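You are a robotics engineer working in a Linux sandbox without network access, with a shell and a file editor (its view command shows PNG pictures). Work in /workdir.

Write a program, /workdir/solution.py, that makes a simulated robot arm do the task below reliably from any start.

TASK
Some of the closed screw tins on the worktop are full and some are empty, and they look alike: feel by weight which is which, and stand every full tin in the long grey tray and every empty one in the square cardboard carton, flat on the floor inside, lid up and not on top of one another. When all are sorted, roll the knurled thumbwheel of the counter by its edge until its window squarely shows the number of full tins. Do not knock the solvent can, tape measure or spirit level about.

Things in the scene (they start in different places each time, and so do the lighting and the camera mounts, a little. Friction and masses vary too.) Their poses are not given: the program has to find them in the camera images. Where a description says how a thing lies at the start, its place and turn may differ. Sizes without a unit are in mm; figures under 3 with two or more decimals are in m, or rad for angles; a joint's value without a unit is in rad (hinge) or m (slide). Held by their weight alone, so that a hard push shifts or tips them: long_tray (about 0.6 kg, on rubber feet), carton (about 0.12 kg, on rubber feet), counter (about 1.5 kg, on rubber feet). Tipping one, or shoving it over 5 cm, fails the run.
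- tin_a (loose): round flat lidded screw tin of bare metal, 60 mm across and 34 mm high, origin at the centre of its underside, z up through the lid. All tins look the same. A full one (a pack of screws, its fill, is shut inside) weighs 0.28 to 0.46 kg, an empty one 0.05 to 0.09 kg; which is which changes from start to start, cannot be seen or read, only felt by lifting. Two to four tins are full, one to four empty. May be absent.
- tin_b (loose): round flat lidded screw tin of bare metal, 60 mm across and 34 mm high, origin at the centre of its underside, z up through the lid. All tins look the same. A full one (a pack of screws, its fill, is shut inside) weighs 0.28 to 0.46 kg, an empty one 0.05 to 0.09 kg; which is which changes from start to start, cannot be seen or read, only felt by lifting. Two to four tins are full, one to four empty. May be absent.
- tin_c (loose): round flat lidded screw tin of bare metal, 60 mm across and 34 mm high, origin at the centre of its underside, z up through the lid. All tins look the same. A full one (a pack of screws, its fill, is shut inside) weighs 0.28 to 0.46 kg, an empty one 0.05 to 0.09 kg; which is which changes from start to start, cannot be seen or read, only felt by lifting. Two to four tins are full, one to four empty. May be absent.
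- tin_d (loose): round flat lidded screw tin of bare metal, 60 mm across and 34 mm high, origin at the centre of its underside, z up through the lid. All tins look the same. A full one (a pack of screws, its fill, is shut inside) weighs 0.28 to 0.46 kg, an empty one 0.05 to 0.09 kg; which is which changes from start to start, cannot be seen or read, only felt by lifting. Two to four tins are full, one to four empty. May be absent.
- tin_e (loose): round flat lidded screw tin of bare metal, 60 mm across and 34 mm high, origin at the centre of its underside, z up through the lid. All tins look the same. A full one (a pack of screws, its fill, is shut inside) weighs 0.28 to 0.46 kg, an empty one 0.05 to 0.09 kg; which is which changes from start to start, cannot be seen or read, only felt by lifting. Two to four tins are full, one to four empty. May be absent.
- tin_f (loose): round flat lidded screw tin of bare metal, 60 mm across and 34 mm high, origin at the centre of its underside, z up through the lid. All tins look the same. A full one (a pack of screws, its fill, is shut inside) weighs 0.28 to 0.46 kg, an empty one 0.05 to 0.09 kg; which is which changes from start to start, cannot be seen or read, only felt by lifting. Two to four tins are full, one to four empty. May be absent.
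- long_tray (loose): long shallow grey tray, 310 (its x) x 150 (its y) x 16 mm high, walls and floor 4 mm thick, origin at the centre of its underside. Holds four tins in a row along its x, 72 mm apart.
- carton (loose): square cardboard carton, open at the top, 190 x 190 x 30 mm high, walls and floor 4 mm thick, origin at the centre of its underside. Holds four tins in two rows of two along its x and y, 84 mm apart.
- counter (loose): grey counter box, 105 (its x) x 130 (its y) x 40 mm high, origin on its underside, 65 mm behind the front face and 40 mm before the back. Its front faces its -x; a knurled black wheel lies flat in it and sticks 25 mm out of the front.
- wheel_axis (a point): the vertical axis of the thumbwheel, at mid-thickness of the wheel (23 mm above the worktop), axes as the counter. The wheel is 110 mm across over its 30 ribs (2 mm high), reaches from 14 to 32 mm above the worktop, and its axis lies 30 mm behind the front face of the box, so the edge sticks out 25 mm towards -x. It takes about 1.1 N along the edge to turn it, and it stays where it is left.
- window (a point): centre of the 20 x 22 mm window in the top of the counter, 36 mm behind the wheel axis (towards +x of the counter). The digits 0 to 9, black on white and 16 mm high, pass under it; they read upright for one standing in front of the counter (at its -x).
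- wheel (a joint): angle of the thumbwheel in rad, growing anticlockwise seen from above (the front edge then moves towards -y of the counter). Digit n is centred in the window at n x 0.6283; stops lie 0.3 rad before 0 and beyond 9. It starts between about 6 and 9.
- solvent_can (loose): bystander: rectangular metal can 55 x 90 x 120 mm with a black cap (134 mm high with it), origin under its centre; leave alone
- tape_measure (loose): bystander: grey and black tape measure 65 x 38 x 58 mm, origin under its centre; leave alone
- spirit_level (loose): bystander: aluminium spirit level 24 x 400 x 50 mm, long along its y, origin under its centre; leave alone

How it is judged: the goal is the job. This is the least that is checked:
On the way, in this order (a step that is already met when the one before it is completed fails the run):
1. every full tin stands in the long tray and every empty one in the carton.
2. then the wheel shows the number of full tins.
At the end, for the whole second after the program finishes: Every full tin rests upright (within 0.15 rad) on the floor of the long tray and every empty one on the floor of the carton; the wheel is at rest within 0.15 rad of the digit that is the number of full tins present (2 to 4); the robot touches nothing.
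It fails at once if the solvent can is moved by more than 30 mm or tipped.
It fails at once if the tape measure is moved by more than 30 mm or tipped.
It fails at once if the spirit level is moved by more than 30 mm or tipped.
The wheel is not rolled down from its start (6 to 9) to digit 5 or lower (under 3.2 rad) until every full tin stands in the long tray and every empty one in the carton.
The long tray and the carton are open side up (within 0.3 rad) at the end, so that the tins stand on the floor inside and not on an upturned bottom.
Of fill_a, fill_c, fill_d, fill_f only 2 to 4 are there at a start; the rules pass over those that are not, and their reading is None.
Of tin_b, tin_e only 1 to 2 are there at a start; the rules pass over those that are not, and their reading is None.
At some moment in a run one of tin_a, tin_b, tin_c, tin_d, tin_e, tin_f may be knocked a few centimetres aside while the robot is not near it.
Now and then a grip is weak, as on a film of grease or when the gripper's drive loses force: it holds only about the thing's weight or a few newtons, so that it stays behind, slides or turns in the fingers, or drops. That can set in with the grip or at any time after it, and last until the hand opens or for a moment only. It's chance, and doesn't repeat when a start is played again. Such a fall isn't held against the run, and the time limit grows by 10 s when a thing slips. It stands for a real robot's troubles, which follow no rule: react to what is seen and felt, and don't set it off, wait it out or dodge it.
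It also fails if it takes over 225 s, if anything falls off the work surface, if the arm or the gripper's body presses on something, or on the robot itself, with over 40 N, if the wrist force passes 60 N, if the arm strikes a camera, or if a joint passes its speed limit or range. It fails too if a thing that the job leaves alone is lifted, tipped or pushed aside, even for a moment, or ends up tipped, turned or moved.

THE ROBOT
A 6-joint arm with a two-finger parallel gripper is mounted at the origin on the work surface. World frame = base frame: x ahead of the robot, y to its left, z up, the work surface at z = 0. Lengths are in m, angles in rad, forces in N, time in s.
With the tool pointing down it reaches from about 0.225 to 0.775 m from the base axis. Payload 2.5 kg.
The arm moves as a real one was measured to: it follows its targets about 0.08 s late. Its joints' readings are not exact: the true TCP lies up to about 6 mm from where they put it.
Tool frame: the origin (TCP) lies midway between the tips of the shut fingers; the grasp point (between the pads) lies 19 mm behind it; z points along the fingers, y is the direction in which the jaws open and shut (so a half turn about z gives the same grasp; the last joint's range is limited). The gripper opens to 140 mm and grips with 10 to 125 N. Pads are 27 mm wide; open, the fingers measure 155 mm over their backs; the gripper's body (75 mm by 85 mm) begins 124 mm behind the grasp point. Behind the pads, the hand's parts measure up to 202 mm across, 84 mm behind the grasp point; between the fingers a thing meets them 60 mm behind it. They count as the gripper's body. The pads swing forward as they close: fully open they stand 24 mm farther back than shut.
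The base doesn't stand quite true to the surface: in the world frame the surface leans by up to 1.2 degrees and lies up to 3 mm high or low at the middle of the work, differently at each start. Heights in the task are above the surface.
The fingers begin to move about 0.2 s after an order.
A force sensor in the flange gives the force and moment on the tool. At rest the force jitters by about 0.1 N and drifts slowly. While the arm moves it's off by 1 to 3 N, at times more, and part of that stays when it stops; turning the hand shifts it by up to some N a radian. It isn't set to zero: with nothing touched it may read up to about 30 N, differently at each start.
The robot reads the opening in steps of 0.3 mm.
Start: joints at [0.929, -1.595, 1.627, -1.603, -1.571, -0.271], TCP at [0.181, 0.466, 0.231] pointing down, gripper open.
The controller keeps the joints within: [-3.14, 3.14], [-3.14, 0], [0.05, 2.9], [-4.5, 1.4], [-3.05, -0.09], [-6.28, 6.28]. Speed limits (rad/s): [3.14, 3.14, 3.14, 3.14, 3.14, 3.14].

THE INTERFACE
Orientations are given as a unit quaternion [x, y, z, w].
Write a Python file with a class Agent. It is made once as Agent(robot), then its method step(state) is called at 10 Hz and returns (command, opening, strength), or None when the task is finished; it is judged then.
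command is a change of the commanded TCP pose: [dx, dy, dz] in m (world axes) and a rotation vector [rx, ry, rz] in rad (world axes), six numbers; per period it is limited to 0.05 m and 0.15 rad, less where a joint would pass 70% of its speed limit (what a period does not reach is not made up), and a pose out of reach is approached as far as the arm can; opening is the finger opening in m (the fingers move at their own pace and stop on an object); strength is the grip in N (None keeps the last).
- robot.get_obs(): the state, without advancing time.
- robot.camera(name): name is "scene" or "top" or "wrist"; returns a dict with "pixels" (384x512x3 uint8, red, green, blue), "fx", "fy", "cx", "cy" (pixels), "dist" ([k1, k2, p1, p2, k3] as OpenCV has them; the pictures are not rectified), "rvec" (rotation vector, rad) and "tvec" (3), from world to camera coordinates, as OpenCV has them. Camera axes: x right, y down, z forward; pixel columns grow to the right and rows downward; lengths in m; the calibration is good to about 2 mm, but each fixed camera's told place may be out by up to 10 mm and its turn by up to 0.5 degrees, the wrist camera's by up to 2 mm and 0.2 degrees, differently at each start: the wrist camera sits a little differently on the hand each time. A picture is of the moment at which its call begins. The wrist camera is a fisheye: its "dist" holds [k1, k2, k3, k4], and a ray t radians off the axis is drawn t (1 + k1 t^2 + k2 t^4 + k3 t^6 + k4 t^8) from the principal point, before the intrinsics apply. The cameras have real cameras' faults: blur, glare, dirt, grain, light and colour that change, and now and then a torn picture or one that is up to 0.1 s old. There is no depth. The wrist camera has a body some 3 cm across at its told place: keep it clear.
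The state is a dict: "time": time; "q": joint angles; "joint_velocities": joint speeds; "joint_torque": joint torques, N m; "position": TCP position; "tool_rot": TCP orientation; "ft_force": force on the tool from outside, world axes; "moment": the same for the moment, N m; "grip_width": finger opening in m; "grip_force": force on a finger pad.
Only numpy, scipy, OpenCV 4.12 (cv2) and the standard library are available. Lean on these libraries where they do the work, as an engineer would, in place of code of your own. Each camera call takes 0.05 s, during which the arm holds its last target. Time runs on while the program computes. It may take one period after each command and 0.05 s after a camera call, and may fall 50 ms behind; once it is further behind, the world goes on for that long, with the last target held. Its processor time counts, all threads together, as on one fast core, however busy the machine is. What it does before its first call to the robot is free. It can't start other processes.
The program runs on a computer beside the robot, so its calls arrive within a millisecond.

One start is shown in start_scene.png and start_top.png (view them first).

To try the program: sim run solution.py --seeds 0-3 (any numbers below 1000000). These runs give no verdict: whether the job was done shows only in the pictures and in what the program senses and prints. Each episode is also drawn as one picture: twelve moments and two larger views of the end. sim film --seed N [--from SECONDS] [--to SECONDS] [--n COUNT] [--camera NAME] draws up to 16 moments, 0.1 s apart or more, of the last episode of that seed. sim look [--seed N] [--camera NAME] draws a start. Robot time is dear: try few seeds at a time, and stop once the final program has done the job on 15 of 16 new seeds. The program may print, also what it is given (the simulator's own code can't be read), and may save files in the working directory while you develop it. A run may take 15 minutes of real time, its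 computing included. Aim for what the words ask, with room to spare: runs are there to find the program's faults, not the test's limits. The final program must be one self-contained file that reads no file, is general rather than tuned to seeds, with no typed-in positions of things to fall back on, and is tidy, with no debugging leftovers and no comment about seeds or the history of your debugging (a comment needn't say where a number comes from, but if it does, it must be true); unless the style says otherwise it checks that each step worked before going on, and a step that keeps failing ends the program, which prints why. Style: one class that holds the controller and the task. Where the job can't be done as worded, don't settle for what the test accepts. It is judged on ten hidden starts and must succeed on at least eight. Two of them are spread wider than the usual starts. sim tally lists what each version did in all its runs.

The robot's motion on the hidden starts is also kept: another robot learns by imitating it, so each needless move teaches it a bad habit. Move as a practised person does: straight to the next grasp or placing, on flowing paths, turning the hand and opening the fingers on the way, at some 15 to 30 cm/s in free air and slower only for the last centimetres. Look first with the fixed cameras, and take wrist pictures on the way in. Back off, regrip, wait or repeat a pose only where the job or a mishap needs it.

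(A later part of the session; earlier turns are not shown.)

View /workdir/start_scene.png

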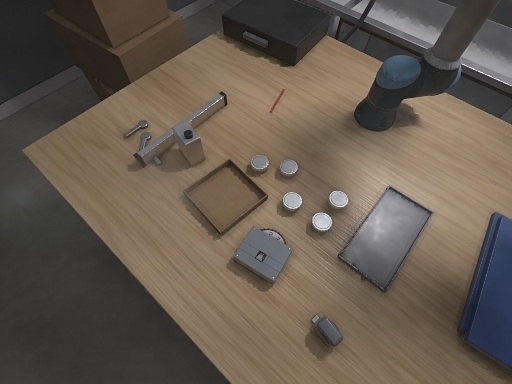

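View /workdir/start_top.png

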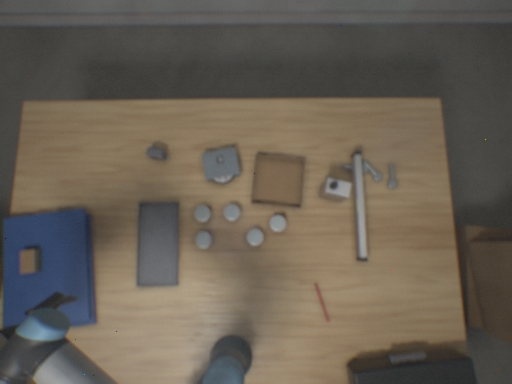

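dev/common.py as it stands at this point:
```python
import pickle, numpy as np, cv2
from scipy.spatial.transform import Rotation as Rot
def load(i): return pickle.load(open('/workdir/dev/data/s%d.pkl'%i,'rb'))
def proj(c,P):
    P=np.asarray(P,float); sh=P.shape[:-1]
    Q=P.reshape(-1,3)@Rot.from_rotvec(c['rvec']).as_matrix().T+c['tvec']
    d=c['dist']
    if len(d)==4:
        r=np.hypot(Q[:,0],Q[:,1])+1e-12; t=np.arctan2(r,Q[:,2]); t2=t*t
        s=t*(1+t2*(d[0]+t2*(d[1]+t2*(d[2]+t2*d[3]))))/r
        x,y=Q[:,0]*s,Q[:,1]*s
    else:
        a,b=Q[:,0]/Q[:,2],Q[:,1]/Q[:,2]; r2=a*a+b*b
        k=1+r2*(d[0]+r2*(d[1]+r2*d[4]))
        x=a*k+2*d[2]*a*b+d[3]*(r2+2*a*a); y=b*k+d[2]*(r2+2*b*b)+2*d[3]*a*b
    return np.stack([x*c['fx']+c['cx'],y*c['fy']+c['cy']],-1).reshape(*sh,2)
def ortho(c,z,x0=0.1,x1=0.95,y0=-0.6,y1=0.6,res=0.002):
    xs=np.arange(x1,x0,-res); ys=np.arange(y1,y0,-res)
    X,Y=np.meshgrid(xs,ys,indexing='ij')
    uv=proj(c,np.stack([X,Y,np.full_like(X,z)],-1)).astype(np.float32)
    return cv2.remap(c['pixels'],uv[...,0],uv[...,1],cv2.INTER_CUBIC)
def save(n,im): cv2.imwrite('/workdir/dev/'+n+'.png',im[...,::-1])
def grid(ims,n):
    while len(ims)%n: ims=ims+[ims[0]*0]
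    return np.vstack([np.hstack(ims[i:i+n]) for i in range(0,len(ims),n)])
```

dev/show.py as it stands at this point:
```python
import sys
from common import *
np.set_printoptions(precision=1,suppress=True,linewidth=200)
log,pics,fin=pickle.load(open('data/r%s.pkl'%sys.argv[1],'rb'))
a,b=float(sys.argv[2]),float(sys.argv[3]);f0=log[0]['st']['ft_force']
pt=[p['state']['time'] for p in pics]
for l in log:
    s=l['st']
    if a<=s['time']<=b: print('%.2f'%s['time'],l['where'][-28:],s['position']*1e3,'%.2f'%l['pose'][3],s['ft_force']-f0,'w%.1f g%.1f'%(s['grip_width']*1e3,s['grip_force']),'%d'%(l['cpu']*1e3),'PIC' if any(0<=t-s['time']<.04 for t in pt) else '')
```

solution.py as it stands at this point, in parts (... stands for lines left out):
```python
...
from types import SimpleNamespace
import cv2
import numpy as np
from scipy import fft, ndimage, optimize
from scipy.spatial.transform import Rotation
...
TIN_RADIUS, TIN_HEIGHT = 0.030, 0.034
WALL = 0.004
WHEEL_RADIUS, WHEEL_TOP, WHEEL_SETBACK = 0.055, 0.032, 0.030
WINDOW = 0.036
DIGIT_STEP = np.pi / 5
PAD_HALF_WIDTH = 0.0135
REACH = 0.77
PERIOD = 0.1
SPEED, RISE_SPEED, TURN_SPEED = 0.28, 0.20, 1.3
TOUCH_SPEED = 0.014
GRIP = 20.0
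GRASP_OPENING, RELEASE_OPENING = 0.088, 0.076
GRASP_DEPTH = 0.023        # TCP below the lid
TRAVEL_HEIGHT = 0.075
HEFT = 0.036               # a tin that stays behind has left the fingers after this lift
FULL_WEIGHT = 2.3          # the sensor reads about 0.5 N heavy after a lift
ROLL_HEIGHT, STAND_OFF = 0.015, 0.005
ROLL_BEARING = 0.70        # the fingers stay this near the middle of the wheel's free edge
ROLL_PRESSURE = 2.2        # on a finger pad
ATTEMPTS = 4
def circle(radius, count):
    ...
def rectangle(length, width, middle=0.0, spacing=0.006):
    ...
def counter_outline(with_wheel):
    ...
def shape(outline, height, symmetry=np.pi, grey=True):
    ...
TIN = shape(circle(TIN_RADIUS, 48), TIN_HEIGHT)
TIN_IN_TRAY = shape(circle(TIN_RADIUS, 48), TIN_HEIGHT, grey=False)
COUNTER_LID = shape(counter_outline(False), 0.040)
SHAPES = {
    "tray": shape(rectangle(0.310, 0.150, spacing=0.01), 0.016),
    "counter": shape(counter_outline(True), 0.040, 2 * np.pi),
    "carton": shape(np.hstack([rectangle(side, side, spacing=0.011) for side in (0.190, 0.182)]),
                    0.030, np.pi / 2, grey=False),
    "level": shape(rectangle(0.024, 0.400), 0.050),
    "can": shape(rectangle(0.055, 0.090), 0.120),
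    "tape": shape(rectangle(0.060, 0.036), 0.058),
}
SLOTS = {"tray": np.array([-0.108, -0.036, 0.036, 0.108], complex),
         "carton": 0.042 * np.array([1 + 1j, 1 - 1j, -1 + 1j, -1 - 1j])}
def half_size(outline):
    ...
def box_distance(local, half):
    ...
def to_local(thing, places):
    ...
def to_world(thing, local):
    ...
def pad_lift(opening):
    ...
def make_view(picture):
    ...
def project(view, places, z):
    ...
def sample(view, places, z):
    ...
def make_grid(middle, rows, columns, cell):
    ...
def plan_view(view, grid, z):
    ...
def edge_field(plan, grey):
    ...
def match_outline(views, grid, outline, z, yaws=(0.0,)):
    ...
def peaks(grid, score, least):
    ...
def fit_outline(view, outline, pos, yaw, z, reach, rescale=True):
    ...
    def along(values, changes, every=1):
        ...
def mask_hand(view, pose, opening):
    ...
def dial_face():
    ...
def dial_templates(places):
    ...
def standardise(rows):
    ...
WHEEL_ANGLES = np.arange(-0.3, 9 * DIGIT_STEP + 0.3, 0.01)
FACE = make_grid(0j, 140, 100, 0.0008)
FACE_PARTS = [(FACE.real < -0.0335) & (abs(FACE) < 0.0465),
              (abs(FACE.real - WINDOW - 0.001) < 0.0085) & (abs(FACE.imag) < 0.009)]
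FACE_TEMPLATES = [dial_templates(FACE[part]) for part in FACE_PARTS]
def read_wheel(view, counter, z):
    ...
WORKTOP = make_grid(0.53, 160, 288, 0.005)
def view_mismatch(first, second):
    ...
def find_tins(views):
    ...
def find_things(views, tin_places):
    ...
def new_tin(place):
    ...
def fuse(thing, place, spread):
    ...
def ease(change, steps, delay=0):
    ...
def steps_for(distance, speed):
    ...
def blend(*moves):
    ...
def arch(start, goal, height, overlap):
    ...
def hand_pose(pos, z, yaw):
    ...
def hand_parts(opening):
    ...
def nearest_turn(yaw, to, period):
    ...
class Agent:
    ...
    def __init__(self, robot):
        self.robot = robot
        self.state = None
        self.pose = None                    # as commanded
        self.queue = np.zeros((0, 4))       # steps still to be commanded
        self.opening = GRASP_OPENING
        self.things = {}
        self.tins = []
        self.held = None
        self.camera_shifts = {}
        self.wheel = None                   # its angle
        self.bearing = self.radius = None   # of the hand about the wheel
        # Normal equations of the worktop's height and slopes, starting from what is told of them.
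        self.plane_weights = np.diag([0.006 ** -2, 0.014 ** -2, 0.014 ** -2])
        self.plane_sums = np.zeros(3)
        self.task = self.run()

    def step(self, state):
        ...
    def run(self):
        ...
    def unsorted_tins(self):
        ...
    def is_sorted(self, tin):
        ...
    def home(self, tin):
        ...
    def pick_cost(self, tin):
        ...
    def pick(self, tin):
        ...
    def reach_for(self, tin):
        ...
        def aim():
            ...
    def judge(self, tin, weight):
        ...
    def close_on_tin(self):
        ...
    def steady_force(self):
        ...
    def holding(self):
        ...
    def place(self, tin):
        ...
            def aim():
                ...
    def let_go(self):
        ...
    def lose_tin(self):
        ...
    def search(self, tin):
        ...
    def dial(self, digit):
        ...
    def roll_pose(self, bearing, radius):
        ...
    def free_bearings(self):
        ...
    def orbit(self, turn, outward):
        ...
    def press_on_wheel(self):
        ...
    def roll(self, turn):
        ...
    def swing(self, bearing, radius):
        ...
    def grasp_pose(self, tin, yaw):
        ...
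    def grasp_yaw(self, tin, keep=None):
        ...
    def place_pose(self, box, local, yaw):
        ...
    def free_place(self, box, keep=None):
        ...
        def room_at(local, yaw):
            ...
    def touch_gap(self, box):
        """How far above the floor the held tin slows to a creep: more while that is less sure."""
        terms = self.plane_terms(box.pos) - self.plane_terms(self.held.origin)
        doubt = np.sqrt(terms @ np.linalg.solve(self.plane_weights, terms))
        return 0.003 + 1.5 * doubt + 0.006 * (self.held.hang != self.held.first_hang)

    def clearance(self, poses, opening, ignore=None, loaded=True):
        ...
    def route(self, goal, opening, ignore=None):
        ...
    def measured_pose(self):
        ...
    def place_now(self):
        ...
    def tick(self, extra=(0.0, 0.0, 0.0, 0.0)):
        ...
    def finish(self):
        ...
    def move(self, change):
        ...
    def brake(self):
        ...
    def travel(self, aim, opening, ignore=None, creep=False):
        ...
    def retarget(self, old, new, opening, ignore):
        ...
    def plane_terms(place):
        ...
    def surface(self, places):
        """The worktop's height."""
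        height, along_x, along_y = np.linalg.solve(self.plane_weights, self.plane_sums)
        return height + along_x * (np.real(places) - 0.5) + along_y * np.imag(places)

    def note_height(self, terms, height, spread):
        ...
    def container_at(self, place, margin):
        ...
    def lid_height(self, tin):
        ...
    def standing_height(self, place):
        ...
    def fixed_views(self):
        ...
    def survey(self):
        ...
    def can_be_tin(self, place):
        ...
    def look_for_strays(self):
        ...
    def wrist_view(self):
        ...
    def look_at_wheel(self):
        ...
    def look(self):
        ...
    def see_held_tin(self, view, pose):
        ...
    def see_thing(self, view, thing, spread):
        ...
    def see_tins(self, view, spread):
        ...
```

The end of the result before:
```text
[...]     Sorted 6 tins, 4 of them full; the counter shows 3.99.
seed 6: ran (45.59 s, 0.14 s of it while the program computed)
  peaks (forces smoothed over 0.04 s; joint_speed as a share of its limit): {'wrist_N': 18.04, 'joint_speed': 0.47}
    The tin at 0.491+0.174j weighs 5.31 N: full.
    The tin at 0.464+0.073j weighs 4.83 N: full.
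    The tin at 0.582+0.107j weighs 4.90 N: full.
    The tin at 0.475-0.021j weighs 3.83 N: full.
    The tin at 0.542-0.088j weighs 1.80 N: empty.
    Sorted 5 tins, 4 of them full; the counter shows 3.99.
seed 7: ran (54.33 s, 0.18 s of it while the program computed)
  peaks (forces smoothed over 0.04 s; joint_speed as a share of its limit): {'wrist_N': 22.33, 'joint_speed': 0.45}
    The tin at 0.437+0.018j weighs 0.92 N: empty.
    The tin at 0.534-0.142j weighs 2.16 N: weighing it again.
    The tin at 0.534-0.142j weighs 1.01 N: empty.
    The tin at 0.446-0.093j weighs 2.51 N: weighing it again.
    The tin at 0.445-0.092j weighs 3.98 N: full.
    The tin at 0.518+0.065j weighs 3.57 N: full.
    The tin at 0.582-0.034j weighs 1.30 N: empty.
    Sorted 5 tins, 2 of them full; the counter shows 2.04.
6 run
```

```bash
cd /workdir/dev; cat > wt.py <<'E'
import sys
from common import *
np.set_printoptions(precision=2,suppress=True,linewidth=220)
def events(seed):
    log,pics,fin=pickle.load(open('data/r%s.pkl'%seed,'rb'))
    for i,l in enumerate(log):
        if l['where'].endswith('close_on_tin') and not log[i-1]['where'].endswith('close_on_tin'):
            j=next((j for j in range(i,min(i+14,len(log))) if log[j]['where'].endswith('steady_force')),None)
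            if j and log[j+4]['st']['grip_width']>.05: yield log,i,j
if __name__=='__main__':
 for s in sys.argv[1:]:
  for log,i,j in events(s):
    F=np.array([l['st']['ft_force'] for l in log]);T=np.array([l['st']['joint_torque'] for l in log]);M=np.array([l['st']['moment'] for l in log])
    a=slice(i+1,i+3);b=slice(j+2,j+5);r=np.hypot(*log[i]['st']['position'][:2])
    print(s,'r%.2f'%r,F[i-1:i+3,2]-F[a,2].mean(),F[j:j+5,2]-F[a,2].mean(),'dFxy',(F[b].mean(0)-F[a].mean(0))[:2],'dT',(T[b].mean(0)-T[a].mean(0))[1:4],T[i:i+3,1]-T[a,1].mean(),T[j+1:j+5,1]-T[a,1].mean())
E
python3 wt.py 0 1 2 3 4 5 6 7
```

```text
0 r0.43 [ 0.03 -0.61 -0.04  0.04] [-3.2  -3.06 -3.92 -4.29 -4.04] dFxy [-0.04  0.61] dT [-0.14 -2.88 -0.35] [-1.17 -0.01  0.01] [ 2.1  -0.17 -0.14 -0.12]
0 r0.49 [-0.42 -0.3  -0.07  0.07] [-1.51 -0.54 -1.07 -1.3  -1.05] dFxy [0.58 0.32] dT [ 0.76 -1.47 -0.04] [-1.32  0.   -0.  ] [2.99 0.74 0.8  0.74]
0 r0.67 [-0.17 -0.06  0.11 -0.11] [-2.5  -2.9  -4.12 -4.25 -4.09] dFxy [-1.14 -1.32] dT [-1.42 -2.17 -0.39] [-1.24  0.04 -0.04] [ 1.16 -1.48 -1.45 -1.32]
0 r0.54 [ 0.14 -0.44  0.   -0.  ] [-3.54 -4.46 -4.55 -4.27 -4.58] dFxy [ 0.25 -1.15] dT [-1.25 -2.95 -0.46] [-1.24  0.03 -0.03] [ 1.23 -1.27 -1.23 -1.26]
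0 r0.52 [-0.74  0.22  0.04 -0.04] [-4.3  -4.17 -4.86 -4.88 -4.81] dFxy [ 0.71 -0.18] dT [-0.83 -2.78 -0.4 ] [-1.26 -0.    0.  ] [ 1.51 -0.84 -0.83 -0.84]
1 r0.50 [-1.19 -0.51 -0.04  0.04] [-4.06 -3.72 -4.48 -4.82 -4.91] dFxy [-0.26 -0.55] dT [-0.6  -2.7  -0.43] [-1.3   0.01 -0.01] [ 1.75 -0.53 -0.63 -0.63]
1 r0.59 [-0.39 -0.64 -0.04  0.04] [-0.18 -0.38 -0.89 -1.06 -0.91] dFxy [0.33 0.27] dT [ 0.44 -1.29 -0.11] [-1.31 -0.03  0.03] [2.89 0.44 0.44 0.44]
1 r0.70 [-0.72  0.21 -0.07  0.07] [-0.83 -1.15 -1.71 -1.29 -1.51] dFxy [0.53 0.84] dT [ 0.05 -0.93 -0.07] [-1.34 -0.02  0.02] [ 2.71 -0.07  0.09  0.13]
1 r0.51 [-1.2  -0.67 -0.03  0.03] [-2.33 -3.18 -3.76 -3.55 -3.69] dFxy [0.1  0.55] dT [-0.47 -2.57 -0.36] [-1.1  0.  -0. ] [ 1.89 -0.5  -0.47 -0.44]
1 r0.45 [-0.57 -0.17 -0.05  0.05] [-3.58 -3.77 -4.58 -4.14 -4.56] dFxy [0.21 1.06] dT [-0.31 -2.9  -0.42] [-1.26 -0.01  0.01] [ 1.94 -0.32 -0.31 -0.31]
2 r0.54 [-0.1  -0.41  0.04 -0.04] [-3.49 -3.25 -3.98 -3.88 -3.66] dFxy [0.13 0.73] dT [-1.02 -2.63 -0.36] [-1.31 -0.01  0.01] [ 1.37 -1.   -1.06 -1.02]
2 r0.44 [-1.07 -0.22  0.07 -0.07] [-2.74 -4.22 -4.69 -4.64 -4.82] dFxy [0.31 0.48] dT [-0.33 -3.03 -0.44] [-1.22  0.01 -0.01] [ 2.04 -0.32 -0.34 -0.35]
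2 r0.52 [-0.62 -0.21 -0.01  0.01] [ 0.72 -0.7  -1.39 -1.39 -1.32] dFxy [ 0.42 -0.88] dT [ 0.72 -1.47 -0.09] [-1.21  0.04 -0.04] [3.01 0.72 0.73 0.72]
2 r0.53 [-0.56  0.14 -0.05  0.05] [-3.05 -3.49 -3.77 -3.65 -3.57] dFxy [ 0.4  -0.02] dT [-0.77 -2.65 -0.34] [-1.19  0.03 -0.03] [ 1.66 -0.79 -0.75 -0.75]
2 r0.48 [-0.73 -0.05 -0.04  0.04] [-0.07 -0.82 -1.36 -1.22 -1.34] dFxy [-0.17 -0.41] dT [ 0.9  -1.52 -0.04] [-1.31 -0.    0.  ] [3.22 0.86 0.9  0.93]
2 r0.62 [-0.17 -0.11  0.07 -0.07] [-4.13 -3.96 -4.46 -4.67 -4.61] dFxy [ 0.49 -0.06] dT [-1.38 -2.54 -0.32] [-1.13  0.07 -0.07] [ 1.18 -1.43 -1.41 -1.31]
3 r0.50 [-0.51  0.05  0.16 -0.16] [-2.63 -3.62 -4.33 -4.04 -3.73] dFxy [-0.28  0.38] dT [-0.69 -2.73 -0.32] [-1.33  0.   -0.  ] [ 1.7  -0.67 -0.76 -0.63]
3 r0.62 [-0.18 -0.3   0.08 -0.08] [-3.56 -4.1  -5.34 -5.45 -5.35] dFxy [ 0.2  -0.29] dT [-1.71 -2.79 -0.37] [-1.27  0.05 -0.05] [ 0.88 -1.75 -1.74 -1.65]
3 r0.51 [-1.16 -0.04  0.02 -0.02] [-1.42 -1.78 -2.33 -2.55 -2.54] dFxy [-1.27 -0.21] dT [ 0.74 -1.51 -0.08] [-1.23 -0.02  0.02] [2.98 0.71 0.7  0.8 ]
3 r0.51 [-0.66 -0.26  0.12 -0.12] [ 0.36 -0.42 -0.78 -0.78 -1.03] dFxy [0.07 0.28] dT [ 0.74 -1.55 -0.11] [-1.19  0.05 -0.05] [3.06 0.73 0.72 0.76]
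3 r0.45 [-0.69  0.09  0.02 -0.02] [-3.45 -4.66 -5.08 -4.93 -5.13] dFxy [ 0.08 -0.16] dT [-0.54 -3.18 -0.38] [-1.33 -0.04  0.04] [ 1.84 -0.59 -0.59 -0.45]
3 r0.45 [-0.8  -0.37 -0.01  0.01] [-3.67 -3.58 -3.82 -3.96 -3.96] dFxy [ 0.6 -0.4] dT [-0.32 -2.89 -0.36] [-1.27  0.01 -0.01] [ 1.98 -0.31 -0.28 -0.35]
3 r0.54 [-0.45  0.14  0.09 -0.09] [-0.67 -1.06 -1.76 -1.75 -1.6 ] dFxy [-0.42 -0.49] dT [ 0.6  -1.42 -0.05] [-1.32  0.04 -0.04] [2.92 0.64 0.57 0.6 ]
4 r0.55 [-1.01 -0.69 -0.11  0.11] [-3.6  -4.77 -4.66 -4.93 -4.96] dFxy [ 0.13 -0.21] dT [-1.12 -2.93 -0.41] [-1.17  0.   -0.  ] [ 1.36 -1.17 -1.14 -1.06]
4 r0.52 [-1.27 -0.21  0.04 -0.04] [-3.   -2.86 -4.43 -4.3  -4.38] dFxy [-0.34  0.43] dT [-0.6  -2.48 -0.34] [-1.23 -0.    0.  ] [ 1.85 -0.58 -0.62 -0.6 ]
4 r0.46 [ 0.27 -0.16  0.03 -0.03] [-0.45 -0.68 -1.24 -1.24 -1.2 ] dFxy [0.48 0.66] dT [ 0.92 -1.51 -0.06] [-1.28  0.01 -0.01] [3.16 0.9  0.9  0.95]
4 r0.54 [-0.77 -0.85  0.02 -0.02] [-0.59 -0.25 -1.16 -1.42 -1.06] dFxy [-0.78  0.27] dT [ 0.64 -1.48 -0.04] [-1.13  0.   -0.  ] [2.95 0.65 0.62 0.65]
4 r0.44 [-0.38 -0.17 -0.02  0.02] [-0.17 -1.59 -1.99 -2.16 -2.35] dFxy [-0.06 -0.51] dT [ 0.9  -1.6  -0.12] [-1.27 -0.    0.  ] [3.11 0.89 0.92 0.89]
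4 r0.44 [-1.13 -0.63  0.15 -0.15] [-0.44 -0.99 -1.58 -1.56 -1.72] dFxy [-0.54  0.44] dT [ 0.96 -1.6  -0.14] [-1.1   0.02 -0.02] [3.18 0.91 1.   0.96]
5 r0.49 [ 0.08 -0.43  0.13 -0.13] [-2.86 -3.79 -3.97 -4.15 -4.04] dFxy [-0.19 -0.23] dT [-0.45 -2.57 -0.33] [-1.24 -0.02  0.02] [ 1.93 -0.47 -0.46 -0.43]
5 r0.58 [-0.11 -0.37 -0.02  0.02] [-3.07 -4.28 -4.79 -4.34 -4.71] dFxy [-0.7  -0.71] dT [-1.39 -2.71 -0.37] [-1.19 -0.01  0.01] [ 1.09 -1.43 -1.38 -1.35]
5 r0.43 [-0.66 -0.44  0.06 -0.06] [-3.24 -2.92 -3.95 -3.81 -3.87] dFxy [ 0.47 -0.57] dT [-0.11 -2.94 -0.33] [-1.17 -0.04  0.04] [ 2.25 -0.04 -0.14 -0.15]
5 r0.48 [-0.23 -0.56  0.07 -0.07] [-4.44 -4.32 -5.53 -5.4  -5.46] dFxy [0.01 0.24] dT [-0.64 -2.91 -0.39] [-1.16 -0.    0.  ] [ 1.72 -0.72 -0.6  -0.62]
5 r0.65 [-0.53 -0.47 -0.02  0.02] [-1.74 -1.67 -1.74 -1.58 -1.52] dFxy [0.42 0.07] dT [ 0.24 -1.13 -0.12] [-1.21  0.04 -0.04] [2.72 0.21 0.25 0.27]
5 r0.59 [ 0.16 -0.31 -0.09  0.09] [-0.96 -0.77 -1.06 -0.99 -1.  ] dFxy [ 0.4  -0.39] dT [ 0.49 -1.34 -0.04] [-1.16  0.01 -0.01] [2.92 0.49 0.5  0.47]
6 r0.52 [ 0.21 -0.17 -0.09  0.09] [-4.28 -4.18 -5.16 -5.31 -5.47] dFxy [-0.24  0.74] dT [-1.1  -2.95 -0.44] [-1.22  0.04 -0.04] [ 1.28 -1.12 -1.02 -1.15]
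6 r0.47 [ 0.22 -0.02  0.08 -0.08] [-3.87 -3.56 -4.8  -4.86 -4.84] dFxy [-0.24  0.79] dT [-0.4  -2.87 -0.39] [-1.26 -0.05  0.05] [ 1.85 -0.46 -0.37 -0.36]
6 r0.59 [-0.92 -0.45  0.03 -0.03] [-3.58 -4.13 -4.68 -5.   -5.02] dFxy [-0.14 -0.29] dT [-1.4  -2.73 -0.42] [-1.14  0.03 -0.03] [ 1.16 -1.4  -1.43 -1.37]
6 r0.48 [ 0.35  0.45 -0.07  0.07] [-2.22 -3.22 -3.59 -3.98 -3.92] dFxy [ 0.31 -0.6 ] dT [-0.76 -2.98 -0.38] [-1.21  0.   -0.  ] [ 1.63 -0.82 -0.76 -0.7 ]
6 r0.55 [-0.23 -0.19  0.01 -0.01] [-1.09 -0.76 -1.8  -1.91 -1.69] dFxy [-0.63  0.64] dT [ 0.62 -1.32 -0.07] [-1.38 -0.01  0.01] [2.95 0.52 0.64 0.68]
7 r0.44 [-0.11 -0.52 -0.02  0.02] [-0.41 -0.45 -0.9  -0.98 -0.87] dFxy [-0.52 -0.19] dT [ 0.87 -1.64 -0.08] [-1.21  0.   -0.  ] [3.17 0.84 0.87 0.88]
7 r0.55 [ 0.   -0.04  0.03 -0.03] [-0.46 -1.83 -2.15 -2.09 -2.23] dFxy [-0.34 -0.41] dT [ 0.56 -1.4  -0.1 ] [-1.16 -0.01  0.01] [2.91 0.53 0.57 0.59]
7 r0.55 [-0.58 -0.58 -0.11  0.11] [ 1.08 -0.39 -1.13 -0.94 -0.96] dFxy [-0.09  0.44] dT [ 0.53 -1.34 -0.1 ] [-1.25  0.02 -0.02] [2.94 0.52 0.54 0.54]
7 r0.45 [-0.45 -0.23  0.08 -0.08] [-2.16 -1.86 -2.55 -2.51 -2.45] dFxy [ 0.53 -0.44] dT [-0.15 -2.61 -0.3 ] [-1.21  0.02 -0.02] [ 2.06 -0.17 -0.12 -0.16]
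7 r0.45 [-0.22 -0.26 -0.06  0.06] [-3.05 -3.05 -4.03 -3.96 -3.96] dFxy [0.4  0.25] dT [-0.11 -2.7  -0.32] [-1.2   0.03 -0.03] [ 2.2  -0.07 -0.12 -0.14]
7 r0.52 [ 0.25  0.17 -0.13  0.13] [-2.58 -2.95 -3.47 -3.51 -3.73] dFxy [-1.05  0.05] dT [-0.98 -2.83 -0.34] [-1.19  0.05 -0.05] [ 1.39 -0.98 -0.96 -1.  ]
7 r0.58 [-0.69 -0.54 -0.09  0.09] [-1.05 -1.1  -1.29 -1.26 -1.34] dFxy [0.53 0.47] dT [ 0.53 -1.23 -0.02] [-1.26  0.   -0.  ] [2.86 0.44 0.55 0.59]
```

```bash
cd /workdir/dev; cat > wt2.py <<'E'
from wt import *
W=[]
for s in sys.argv[1:]:
  out=[]
  for log,i,j in events(s):
    F=np.array([l['st']['ft_force'] for l in log]);T=np.array([l['st']['joint_torque'] for l in log]);q=np.array([l['st']['q'] for l in log])
    a=slice(i+1,i+3);b=slice(j+2,j+5)
    L=(T[:,3]-T[:,2])/np.cos(q[:,1]+q[:,2])/.3922
    w=L[b].mean()-L[a].mean();f=F[a,2].mean()-F[b,2].mean();W.append((w,f))
    out.append('%.2f/%.2f(%.1f)'%(w,f,L[a].mean()))
  print(s,*out)
W=np.array(W);print(np.sort(W[:,0]));d=W[:,1]-W[:,0];print(d.mean(),d.std())
# link lengths from the readings
q=np.array([l['st']['q'] for l in log]);P=np.array([l['st']['position'] for l in log])
print(np.round(np.linalg.lstsq(np.c_[np.sin(q[:,1]),np.sin(q[:,1]+q[:,2]),np.ones(len(q))],P[:,2],rcond=None)[0],4).tolist())
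E
python3 wt2.py 0 1 2 3 4 5 6 7; python3 show.py 2 8 16 | cut -c1-110; python3 show.py 5 0 60 | awk '{n=0; for(i=1;i<=NF;i++) if($i ~ /^w[0-9]/) n=i; v=$(n-1); gsub(/[\[\]]/,"",v); if(v+0>25||v+0<-35) print}'
```

```text
0 3.66/4.08(53.6) 0.85/1.14(53.7) 2.97/4.15(53.9) 4.24/4.47(53.6) 3.77/4.85(53.7)
1 3.25/4.74(54.4) 0.69/0.95(54.2) 0.57/1.50(54.1) 3.20/3.67(54.0) 3.58/4.43(54.3)
2 3.61/3.84(53.5) 3.84/4.72(53.5) 0.78/1.36(53.6) 3.56/3.66(53.8) 0.79/1.31(53.7) 3.90/4.58(53.5)
3 3.73/4.03(52.8) 4.47/5.38(52.8) 0.87/2.47(53.1) 0.90/0.86(52.8) 4.48/5.04(53.0) 3.72/3.91(53.0) 0.99/1.70(52.8)
4 4.36/4.85(53.8) 3.10/4.37(54.1) 0.63/1.23(53.9) 1.18/1.22(53.8) 0.62/2.17(53.9) 0.56/1.62(54.0)
5 3.21/4.05(53.5) 4.06/4.61(53.5) 3.82/3.88(53.7) 3.82/5.46(54.0) 0.59/1.61(54.0) 1.01/1.01(53.9)
6 4.15/5.31(54.3) 3.70/4.83(54.1) 4.01/4.90(54.1) 4.13/3.83(54.1) 0.65/1.80(54.1)
7 0.86/0.92(53.4) 0.82/2.16(53.6) 0.66/1.01(53.5) 3.15/2.51(53.6) 3.39/3.98(53.6) 4.15/3.57(53.3) 0.84/1.30(53.5)
[0.56 0.57 0.59 0.62 0.63 0.65 0.66 0.69 0.78 0.79 0.82 0.84 0.85 0.86 0.87 0.9  0.99 1.01 1.18 2.97 3.1  3.15 3.2  3.21 3.25 3.39 3.56 3.58 3.61 3.66 3.7  3.72 3.73 3.77 3.82 3.82 3.84 3.9  4.01 4.06 4.13 4.15 4.15
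 4.24 4.36 4.47 4.48]
0.62015834662285 0.5392541873144269
[-0.4248, -0.3921, -0.1807]
8.13 pick/reach_for/travel [423.1 244.5  78.8] 0.76 [-0.2  1.5  0.4] w88.1 g0.0 0 
8.23 pick/reach_for/travel [425.  220.5  78.7] 0.68 [-0.9  0.   0.6] w88.1 g0.0 0 
8.33 pick/reach_for/travel [426.9 195.   78.7] 0.60 [-0.1 -0.4  0.7] w88.1 g0.0 0 
8.43 pick/reach_for/travel [428.8 169.5  78.7] 0.52 [ 0.5 -1.7 -1. ] w88.1 g0.0 0 
8.53 pick/reach_for/travel [430.9 144.2  78. ] 0.46 [1.6 0.1 0.5] w88.1 g0.0 0 
8.63 pick/reach_for/travel [432.8 120.3  74.2] 0.42 [ 0.8 -2.1 -0.4] w88.1 g0.0 59 PIC
8.78 pick/reach_for/travel [434.1  99.5  65.7] 0.40 [-0.4 -0.7  0.8] w88.1 g0.0 0 
8.88 pick/reach_for/travel [434.1  88.   54.7] 0.40 [-0.9 -1.5 -0.3] w88.1 g0.0 32 PIC
9.03 pick/reach_for/travel [433.2  82.   41.3] 0.40 [-1.4 -0.8  0.3] w88.1 g0.0 0 
9.13 pick/reach_for/travel [432.   80.8  29.7] 0.40 [-1.  -2.5 -1. ] w88.1 g0.0 0 
9.23 pick/reach_for/travel [430.9  79.8  19.7] 0.40 [-0.2 -0.3 -0.8] w88.1 g0.0 0 
9.33 pick/reach_for [430.4  79.4  13.5] 0.40 [-0.5 -1.1 -0.1] w88.1 g0.0 0 
9.43 pick/close_on_tin [430.4  79.4  11.5] 0.40 [-0.7 -0.7  0.4] w88.1 g0.0 42 PIC
9.58 pick/close_on_tin [430.6  79.4  11.3] 0.40 [-1.  -1.5  0.5] w88.1 g0.0 0 
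9.68 pick/close_on_tin [430.6  79.4  11.4] 0.40 [-1.1 -1.3  0.8] w88.1 g0.0 0 
9.78 pick/close_on_tin [430.6  79.4  11.4] 0.40 [-1.2 -1.4  0.5] w65.6 g0.0 0 
9.88 pick/move/finish [430.8  79.3  11.6] 0.40 [-1.7 -1.5  4.5] w59.2 g19.6 0 
9.98 pick/move/finish [430.2  79.4  12.8] 0.40 [-1.  -1.3 -4.5] w58.9 g20.6 0 
10.08 pick/move/finish [430.2  79.4  20. ] 0.40 [-0.8 -1.4 -2.4] w58.7 g12.3 0 
10.18 pick/move/finish [430.5  79.4  32.3] 0.40 [-1.9 -1.6 -1.1] w59.5 g2.6 0 
10.28 pick/steady_force [430.9  79.4  43. ] 0.40 [-0.6 -1.2  0.2] w34.5 g0.0 0 
10.38 pick/steady_force [430.9  79.3  47.2] 0.40 [-1.1 -0.8  0.4] w0.8 g0.0 43 PIC
10.53 pick/steady_force [430.6  79.4  47.4] 0.40 [-1.1 -1.4 -0.6] w0.0 g0.0 0 
10.63 pick/steady_force [430.6  79.4  47.4] 0.40 [-1.2 -1.4 -0.9] w0.0 g0.0 0 
10.73 pick/lose_tin/brake/finish [430.6  79.4  47.3] 0.40 [-0.9 -1.2 -0.5] w0.0 g0.0 0 
10.83 pick/lose_tin/brake/finish [430.6  79.4  47.3] 0.40 [-0.9 -1.3 -0.5] w0.0 g0.0 0 
10.93 pick/lose_tin/brake/finish [430.6  79.4  47.4] 0.40 [-1.  -1.3 -0.6] w0.0 g0.0 0 
11.03 pick/search/finish [430.6  79.4  47.4] 0.40 [-0.7 -1.6 -0.6] w22.2 g0.0 12 
11.13 pick/search/finish [430.4  79.4  48.4] 0.40 [-0.9 -0.8 -0.6] w47.3 g0.0 0 
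11.23 pick/search/finish [430.3  79.4  53.5] 0.40 [-1.2 -1.1 -0.9] w72.3 g0.0 0 
11.33 pick/search/finish [429.   78.7  63.9] 0.40 [-1.3 -1.6 -1.6] w87.8 g0.0 0 
11.43 pick/search/finish [423.4  76.3  76.9] 0.40 [ 0.4 -0.3 -0.2] w88.1 g0.0 0 
11.53 pick/search/finish [416.1  73.2  89. ] 0.40 [-0.8 -0.9 -0.3] w88.1 g0.0 0 
11.63 pick/search/finish [412.8  71.7  97.1] 0.40 [-1.1 -0.7 -0.3] w88.1 g0.0 0 
11.73 pick/search [412.4  71.6  99.9] 0.40 [-0.3 -1.2  0.1] w88.1 g0.0 0 
11.83 pick/search [412.2  71.6 100.1] 0.40 [ 0.1 -1.4  0.2] w88.1 g0.0 41 PIC
11.98 pick/reach_for/travel [412.1  71.6 100. ] 0.40 [-0.  -1.3  0.1] w88.1 g0.0 68 PIC
12.18 pick/reach_for/travel [413.6  72.2  99.3] 0.40 [-0.2 -0.8  0.5] w88.1 g0.0 0 
12.28 pick/reach_for/travel [419.2  74.2  95.8] 0.40 [-1.3 -1.9  1.4] w88.1 g0.0 0 
12.38 pick/reach_for/travel [426.2  77.   88. ] 0.40 [-1.2 -0.9  1. ] w88.1 g0.0 43 PIC
12.53 pick/reach_for/travel [429.7  78.4  76.4] 0.40 [-0.7 -1.4  0.8] w88.1 g0.0 0 
12.63 pick/reach_for/travel [429.7  78.4  64.8] 0.40 [-1.2 -2.4  1.1] w88.1 g0.0 0 
12.73 pick/reach_for/travel [429.6  78.4  52.2] 0.40 [ 0.7 -1.   0.4] w88.1 g0.0 51 PIC
12.88 pick/reach_for/travel [429.7  78.4  39.1] 0.40 [-0.3  0.2  1.2] w88.1 g0.0 0 
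12.98 pick/reach_for/travel [429.6  78.4  28.1] 0.40 [-0.4 -2.2  0.1] w88.1 g0.0 0 
13.08 pick/reach_for/travel [429.4  78.4  18.5] 0.40 [-0.7 -1.1 -0.1] w88.1 g0.0 0 
13.18 pick/reach_for [429.2  78.4  12.7] 0.40 [-0.9 -1.4 -0.7] w88.1 g0.0 0 
13.28 pick/close_on_tin [429.3  78.4  10.7] 0.40 [-0.8 -0.6  0.1] w88.1 g0.0 50 PIC
13.43 pick/close_on_tin [429.4  78.4  10.6] 0.40 [-1.  -1.2  0.4] w88.1 g0.0 0 
13.53 pick/close_on_tin [429.4  78.4  10.6] 0.40 [-1.1 -1.   0.3] w88.1 g0.0 0 
13.63 pick/close_on_tin [429.4  78.4  10.6] 0.40 [-0.6 -1.1  0.4] w65.6 g0.0 0 
13.73 pick/move/finish [429.6  78.4  10.8] 0.40 [-1.3 -0.8  3.4] w58.4 g19.7 0 
13.83 pick/move/finish [429.   78.4  12.1] 0.40 [-0.7 -1.6 -4.8] w58.4 g20.6 0 
13.93 pick/move/finish [428.8  78.5  19.1] 0.40 [-0.3 -0.6 -5.4] w58.4 g20.6 0 
14.03 pick/move/finish [429.1  78.4  31.4] 0.40 [-0.4 -1.2 -4.3] w58.4 g20.6 0 
14.13 pick/steady_force [429.5  78.4  42. ] 0.40 [ 0.2 -0.3 -2.4] w58.4 g20.6 0 
14.23 pick/steady_force [429.5  78.4  46.2] 0.40 [-0.7 -0.5 -3.9] w58.4 g20.6 35 PIC
14.38 pick/steady_force [429.2  78.4  46.4] 0.40 [-0.7 -0.7 -4.3] w58.4 g20.6 0 
14.48 pick/steady_force [429.2  78.4  46.4] 0.40 [-0.8 -0.6 -4.3] w58.4 g20.6 0 
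14.58 place/travel [429.2  78.4  46.4] 0.40 [-0.7 -0.6 -4.5] w58.4 g20.6 4 
14.68 place/travel [429.   78.4  47.8] 0.39 [-0.7 -1.1 -5.1] w58.4 g20.6 0 
14.78 place/travel [429.2  80.   54.4] 0.38 [-2.  -1.7 -4.8] w58.4 g20.6 0 
14.88 place/travel [431.1  87.3  65.6] 0.36 [-1.1 -1.9 -4.8] w58.4 g20.6 0 
14.98 place/travel [434.7 102.8  75.4] 0.33 [-2.7 -2.6 -3. ] w58.4 g20.6 0 
15.08 place/travel [439.3 124.3  79.3] 0.30 [-2.  -1.7 -2.7] w58.4 g20.6 0 
15.18 place/travel [444.2 148.9  79.5] 0.27 [-1.7  0.4 -3.7] w58.4 g20.6 0 
15.28 place/travel [449.3 174.1  79.5] 0.25 [-1.7 -0.1 -2.3] w58.4 g20.6 56 PIC
15.43 place/travel [454.6 200.7  79.4] 0.22 [-1.8 -3.8 -3.6] w58.4 g20.7 0 
15.53 place/travel [459.8 224.4  80. ] 0.19 [-1.7 -2.2 -4.9] w58.4 g20.7 0 
15.63 place/travel [465.1 249.5  80.9] 0.16 [-1.3 -1.6 -3.7] w58.4 g20.7 0 
15.73 place/travel [470.3 274.7  82.1] 0.13 [-0.5 -0.5 -2.6] w58.4 g20.7 0 
15.83 place/travel [475.6 299.7  83.6] 0.11 [-1.1 -0.9 -2.9] w58.4 g20.7 66 PIC
15.98 place/travel [480.7 324.8  84.2] 0.10 [-1.2 -3.8 -3.8] w58.4 g20.9 0 
36.65 place/travel [ 321.4 -252.9    9.8] -0.95 [-3.7  8.  36.2] w59.5 g22.6 0 
36.75 place/let_go [ 321.4 -252.9    9.8] -0.95 [-2.8  4.9 26.4] w59.5 g22.0 0 
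42.50 place/travel [ 402.6 -267.9    9.5] -0.95 [-3.7  3.9 27.1] w59.8 g22.1 0 
awk: cmd. line:1: (FILENAME=- FNR=428) fatal: attempt to access field -1
```

```bash
cd /workdir/dev; cat > td.py <<'E'
import sys
from common import *
exec(open('/workdir/solution.py').read())
for s in sys.argv[1:]:
    log,pics,fin=pickle.load(open('data/r%s.pkl'%s,'rb'));out=[]
    for i,l in enumerate(log):
        if l['where']=='place/let_go' and log[i-1]['where']!='place/let_go':
            p=[p for p in pics if p['state']['time']<l['st']['time']][-1]
            a=Agent(None);a.__dict__.update(p['before']);P=l['st']['position'];box=a.home(a.held)
            e=P[2]-a.surface(complex(*P[:2]))-WALL-a.held.hang
            F=max(m['st']['ft_force'][2] for m in log[i-2:i+1])-log[i-5]['st']['ft_force'][2]
            out.append('%s %+.1f(gap %.1f F%d off%.1f sl%.1f)'%(box.name[0],e*1e3,a.touch_gap(box)*1e3,F,a.held.offset.real*1e3,1e3*(a.held.hang-a.held.first_hang)))
    print(s,*out,np.round(np.linalg.solve(fin['plane_weights'],fin['plane_sums']),4))
E
python3 td.py 0 1 2 3 4 5 6 7; python3 show.py 5 35.5 37 | cut -c1-110
cat > rp.py <<'E'
import sys,copy
from common import *
exec(open('/workdir/solution.py').read())
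_fit=fit_outline;calls=[]
def fit_outline(v,o,pos,yaw,z,*a):
    f=_fit(v,o,pos,yaw,z,*a);calls.append((v,o,pos,z,f));return f
def replay(p):
    class R:
        def camera(s,n): return p['cam']
        def get_obs(s): return p['state']
    a=Agent(R());a.__dict__.update(copy.deepcopy(p['before']));calls.clear();a.look();return a
def draw(p):
    a=replay(p);im=cv2.resize(p['cam']['pixels'],None,fx=1.25,fy=1.25)
    for v,o,pos,z,f in calls:
        col=(0,255,0) if f.quality>.8 else (255,255,0) if f.quality>.5 else (255,0,0)
        U=project(v,to_world(f,o.points),f.z)*1.25+.125
        for u in U: cv2.circle(im,tuple(int(round(x)) for x in u),0,col,-1)
        cv2.putText(im,'%s%.2f %.1f %+d'%('' if o.grey else 'e',f.quality,f.seen,1e3*(f.z-z)),tuple(int(x) for x in U[0]-[30,3]),0,.38,(0,0,255),1)
    cv2.putText(im,'%.1f'%p['state']['time'],(5,15),0,.5,(255,255,255),1)
    return im[:400,80:560]
if __name__=='__main__':
    log,pics,fin=pickle.load(open('data/r%s.pkl'%sys.argv[1],'rb'))
    ps=[p for p in pics if p['name']=='wrist' and float(sys.argv[2])<=p['state']['time']<=float(sys.argv[3])]
    save('a',grid([draw(p) for p in ps[:16]],4))
E
python3 rp.py 5 22 37
```

View /workdir/dev/a.png

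```text
0 t +2.0(gap 6.8 F30 off-2.7 sl0.0) c +0.7(gap 6.1 F24 off-1.0 sl0.0) t +0.1(gap 8.7 F24 off-1.1 sl0.0) t -6.6(gap 10.3 F15 off-1.7 sl9.9) t -8.4(gap 10.2 F15 off-0.3 sl8.2) [ 0.0042 -0.003   0.0115]
1 t +1.1(gap 6.4 F22 off-3.0 sl0.0) c +4.1(gap 7.9 F19 off-3.0 sl0.0) c +1.0(gap 5.0 F11 off-0.3 sl0.0) t +1.3(gap 4.5 F17 off1.7 sl0.0) t -0.1(gap 3.7 F25 off-0.7 sl0.0) [ 0.0011 -0.0169 -0.0011]
2 t +2.7(gap 7.9 F23 off-3.9 sl0.0) t -7.7(gap 11.3 F8 off-2.7 sl7.6) c -7.2(gap 11.9 F19 off-3.8 sl8.7) t -7.9(gap 12.2 F8 off-2.1 sl8.5) c -8.7(gap 10.6 F13 off-4.5 sl9.8) t -3.8(gap 11.5 F20 off-2.2 sl7.4) [-0.001   0.0107  0.0154]
3 t +2.0(gap 7.2 F20 off-0.2 sl0.0) t +0.5(gap 5.0 F11 off-2.8 sl0.0) c +2.8(gap 5.4 F17 off0.3 sl0.0) t -8.4(gap 12.0 F7 off-1.8 sl9.4) t -7.5(gap 11.2 F9 off-4.0 sl9.0) c -7.2(gap 9.9 F6 off-2.9 sl8.2) [-0.0033  0.022   0.0038]
4 t -0.2(gap 6.0 F11 off-3.9 sl0.0) t +26.0(gap 11.5 F12 off-3.7 sl7.1) c -0.3(gap 6.5 F15 off0.8 sl0.0) c +0.9(gap 4.0 F8 off0.7 sl0.0) c -8.2(gap 10.2 F7 off-1.1 sl7.7) [ 0.0035 -0.0016 -0.0027]
5 t +3.8(gap 7.3 F10 off-0.0 sl0.0) t +1.0(gap 5.2 F14 off-2.0 sl0.0) t -0.3(gap 4.9 F19 off-1.6 sl0.0) t -1.5(gap 4.5 F9 off-4.1 sl0.0) c -6.5(gap 11.3 F36 off-1.6 sl7.8) c +0.8(gap 4.6 F27 off0.0 sl0.0) [-0.0007  0.0002  0.0193]
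6 t +1.8(gap 7.2 F20 off-2.8 sl0.0) t -1.9(gap 5.2 F15 off-1.2 sl0.0) t +1.4(gap 5.8 F14 off-0.9 sl0.0) t -0.1(gap 4.4 F16 off-1.2 sl0.0) c +1.1(gap 3.9 F11 off-2.8 sl0.0) [ 0.0046 -0.0149  0.0041]
7 c -9.0(gap 15.3 F1 off-1.6 sl7.3) c +0.1(gap 4.7 F9 off0.4 sl0.0) t +4.2(gap 5.7 F19 off-0.6 sl0.0) t +3.2(gap 3.9 F22 off1.5 sl0.0) c +1.6(gap 4.1 F18 off2.4 sl0.0) [0.0045 0.0087 0.0162]
35.55 place/travel [ 321.  -252.3   24.3] -0.95 [ 3.1 -3.3 -0.2] w59.5 g20.2 0 
35.65 place/travel [ 321.1 -252.3   22.9] -0.95 [ 3.2 -3.4 -0.6] w59.5 g20.2 0 
35.75 place/travel [ 321.1 -252.3   21.5] -0.95 [ 3.  -2.5 -0.5] w59.5 g20.2 0 
35.85 place/travel [ 321.1 -252.3   20.2] -0.95 [ 3.8 -3.1 -0.4] w59.5 g20.2 0 
35.95 place/travel [ 321.1 -252.3   18.8] -0.95 [ 3.4 -3.1 -0.3] w59.5 g20.2 0 
36.05 place/travel [ 321.  -252.3   17.3] -0.95 [ 3.5 -2.6 -0.5] w59.5 g20.2 0 
36.15 place/travel [ 321.1 -252.3   15.9] -0.95 [ 3.8 -2.3 -0.8] w59.5 g20.2 0 
36.25 place/travel [ 321.1 -252.4   14.6] -0.95 [ 3.7 -2.7 -0.3] w59.5 g20.2 0 
36.35 place/travel [ 321.1 -252.4   13.2] -0.95 [ 3.3 -3.  -0.2] w59.5 g20.2 0 
36.45 place/travel [ 321.1 -252.4   11.8] -0.95 [ 3.6 -2.9  0.1] w59.5 g20.2 0 
36.55 place/travel [ 321.1 -252.5   10.4] -0.95 [ 3.7 -4.3  3.9] w59.5 g20.6 0 
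36.65 place/travel [ 321.4 -252.9    9.8] -0.95 [-3.7  8.  36.2] w59.5 g22.6 0 
36.75 place/let_go [ 321.4 -252.9    9.8] -0.95 [-2.8  4.9 26.4] w59.5 g22.0 0 
36.85 place/let_go [ 321.4 -252.8   10.1] -0.95 [ 3.5 -3.9  3.9] w59.5 g20.3 0 
36.95 place/let_go [ 321.4 -252.8   10.1] -0.95 [ 3.6 -4.   4.6] w59.5 g20.3 0
```

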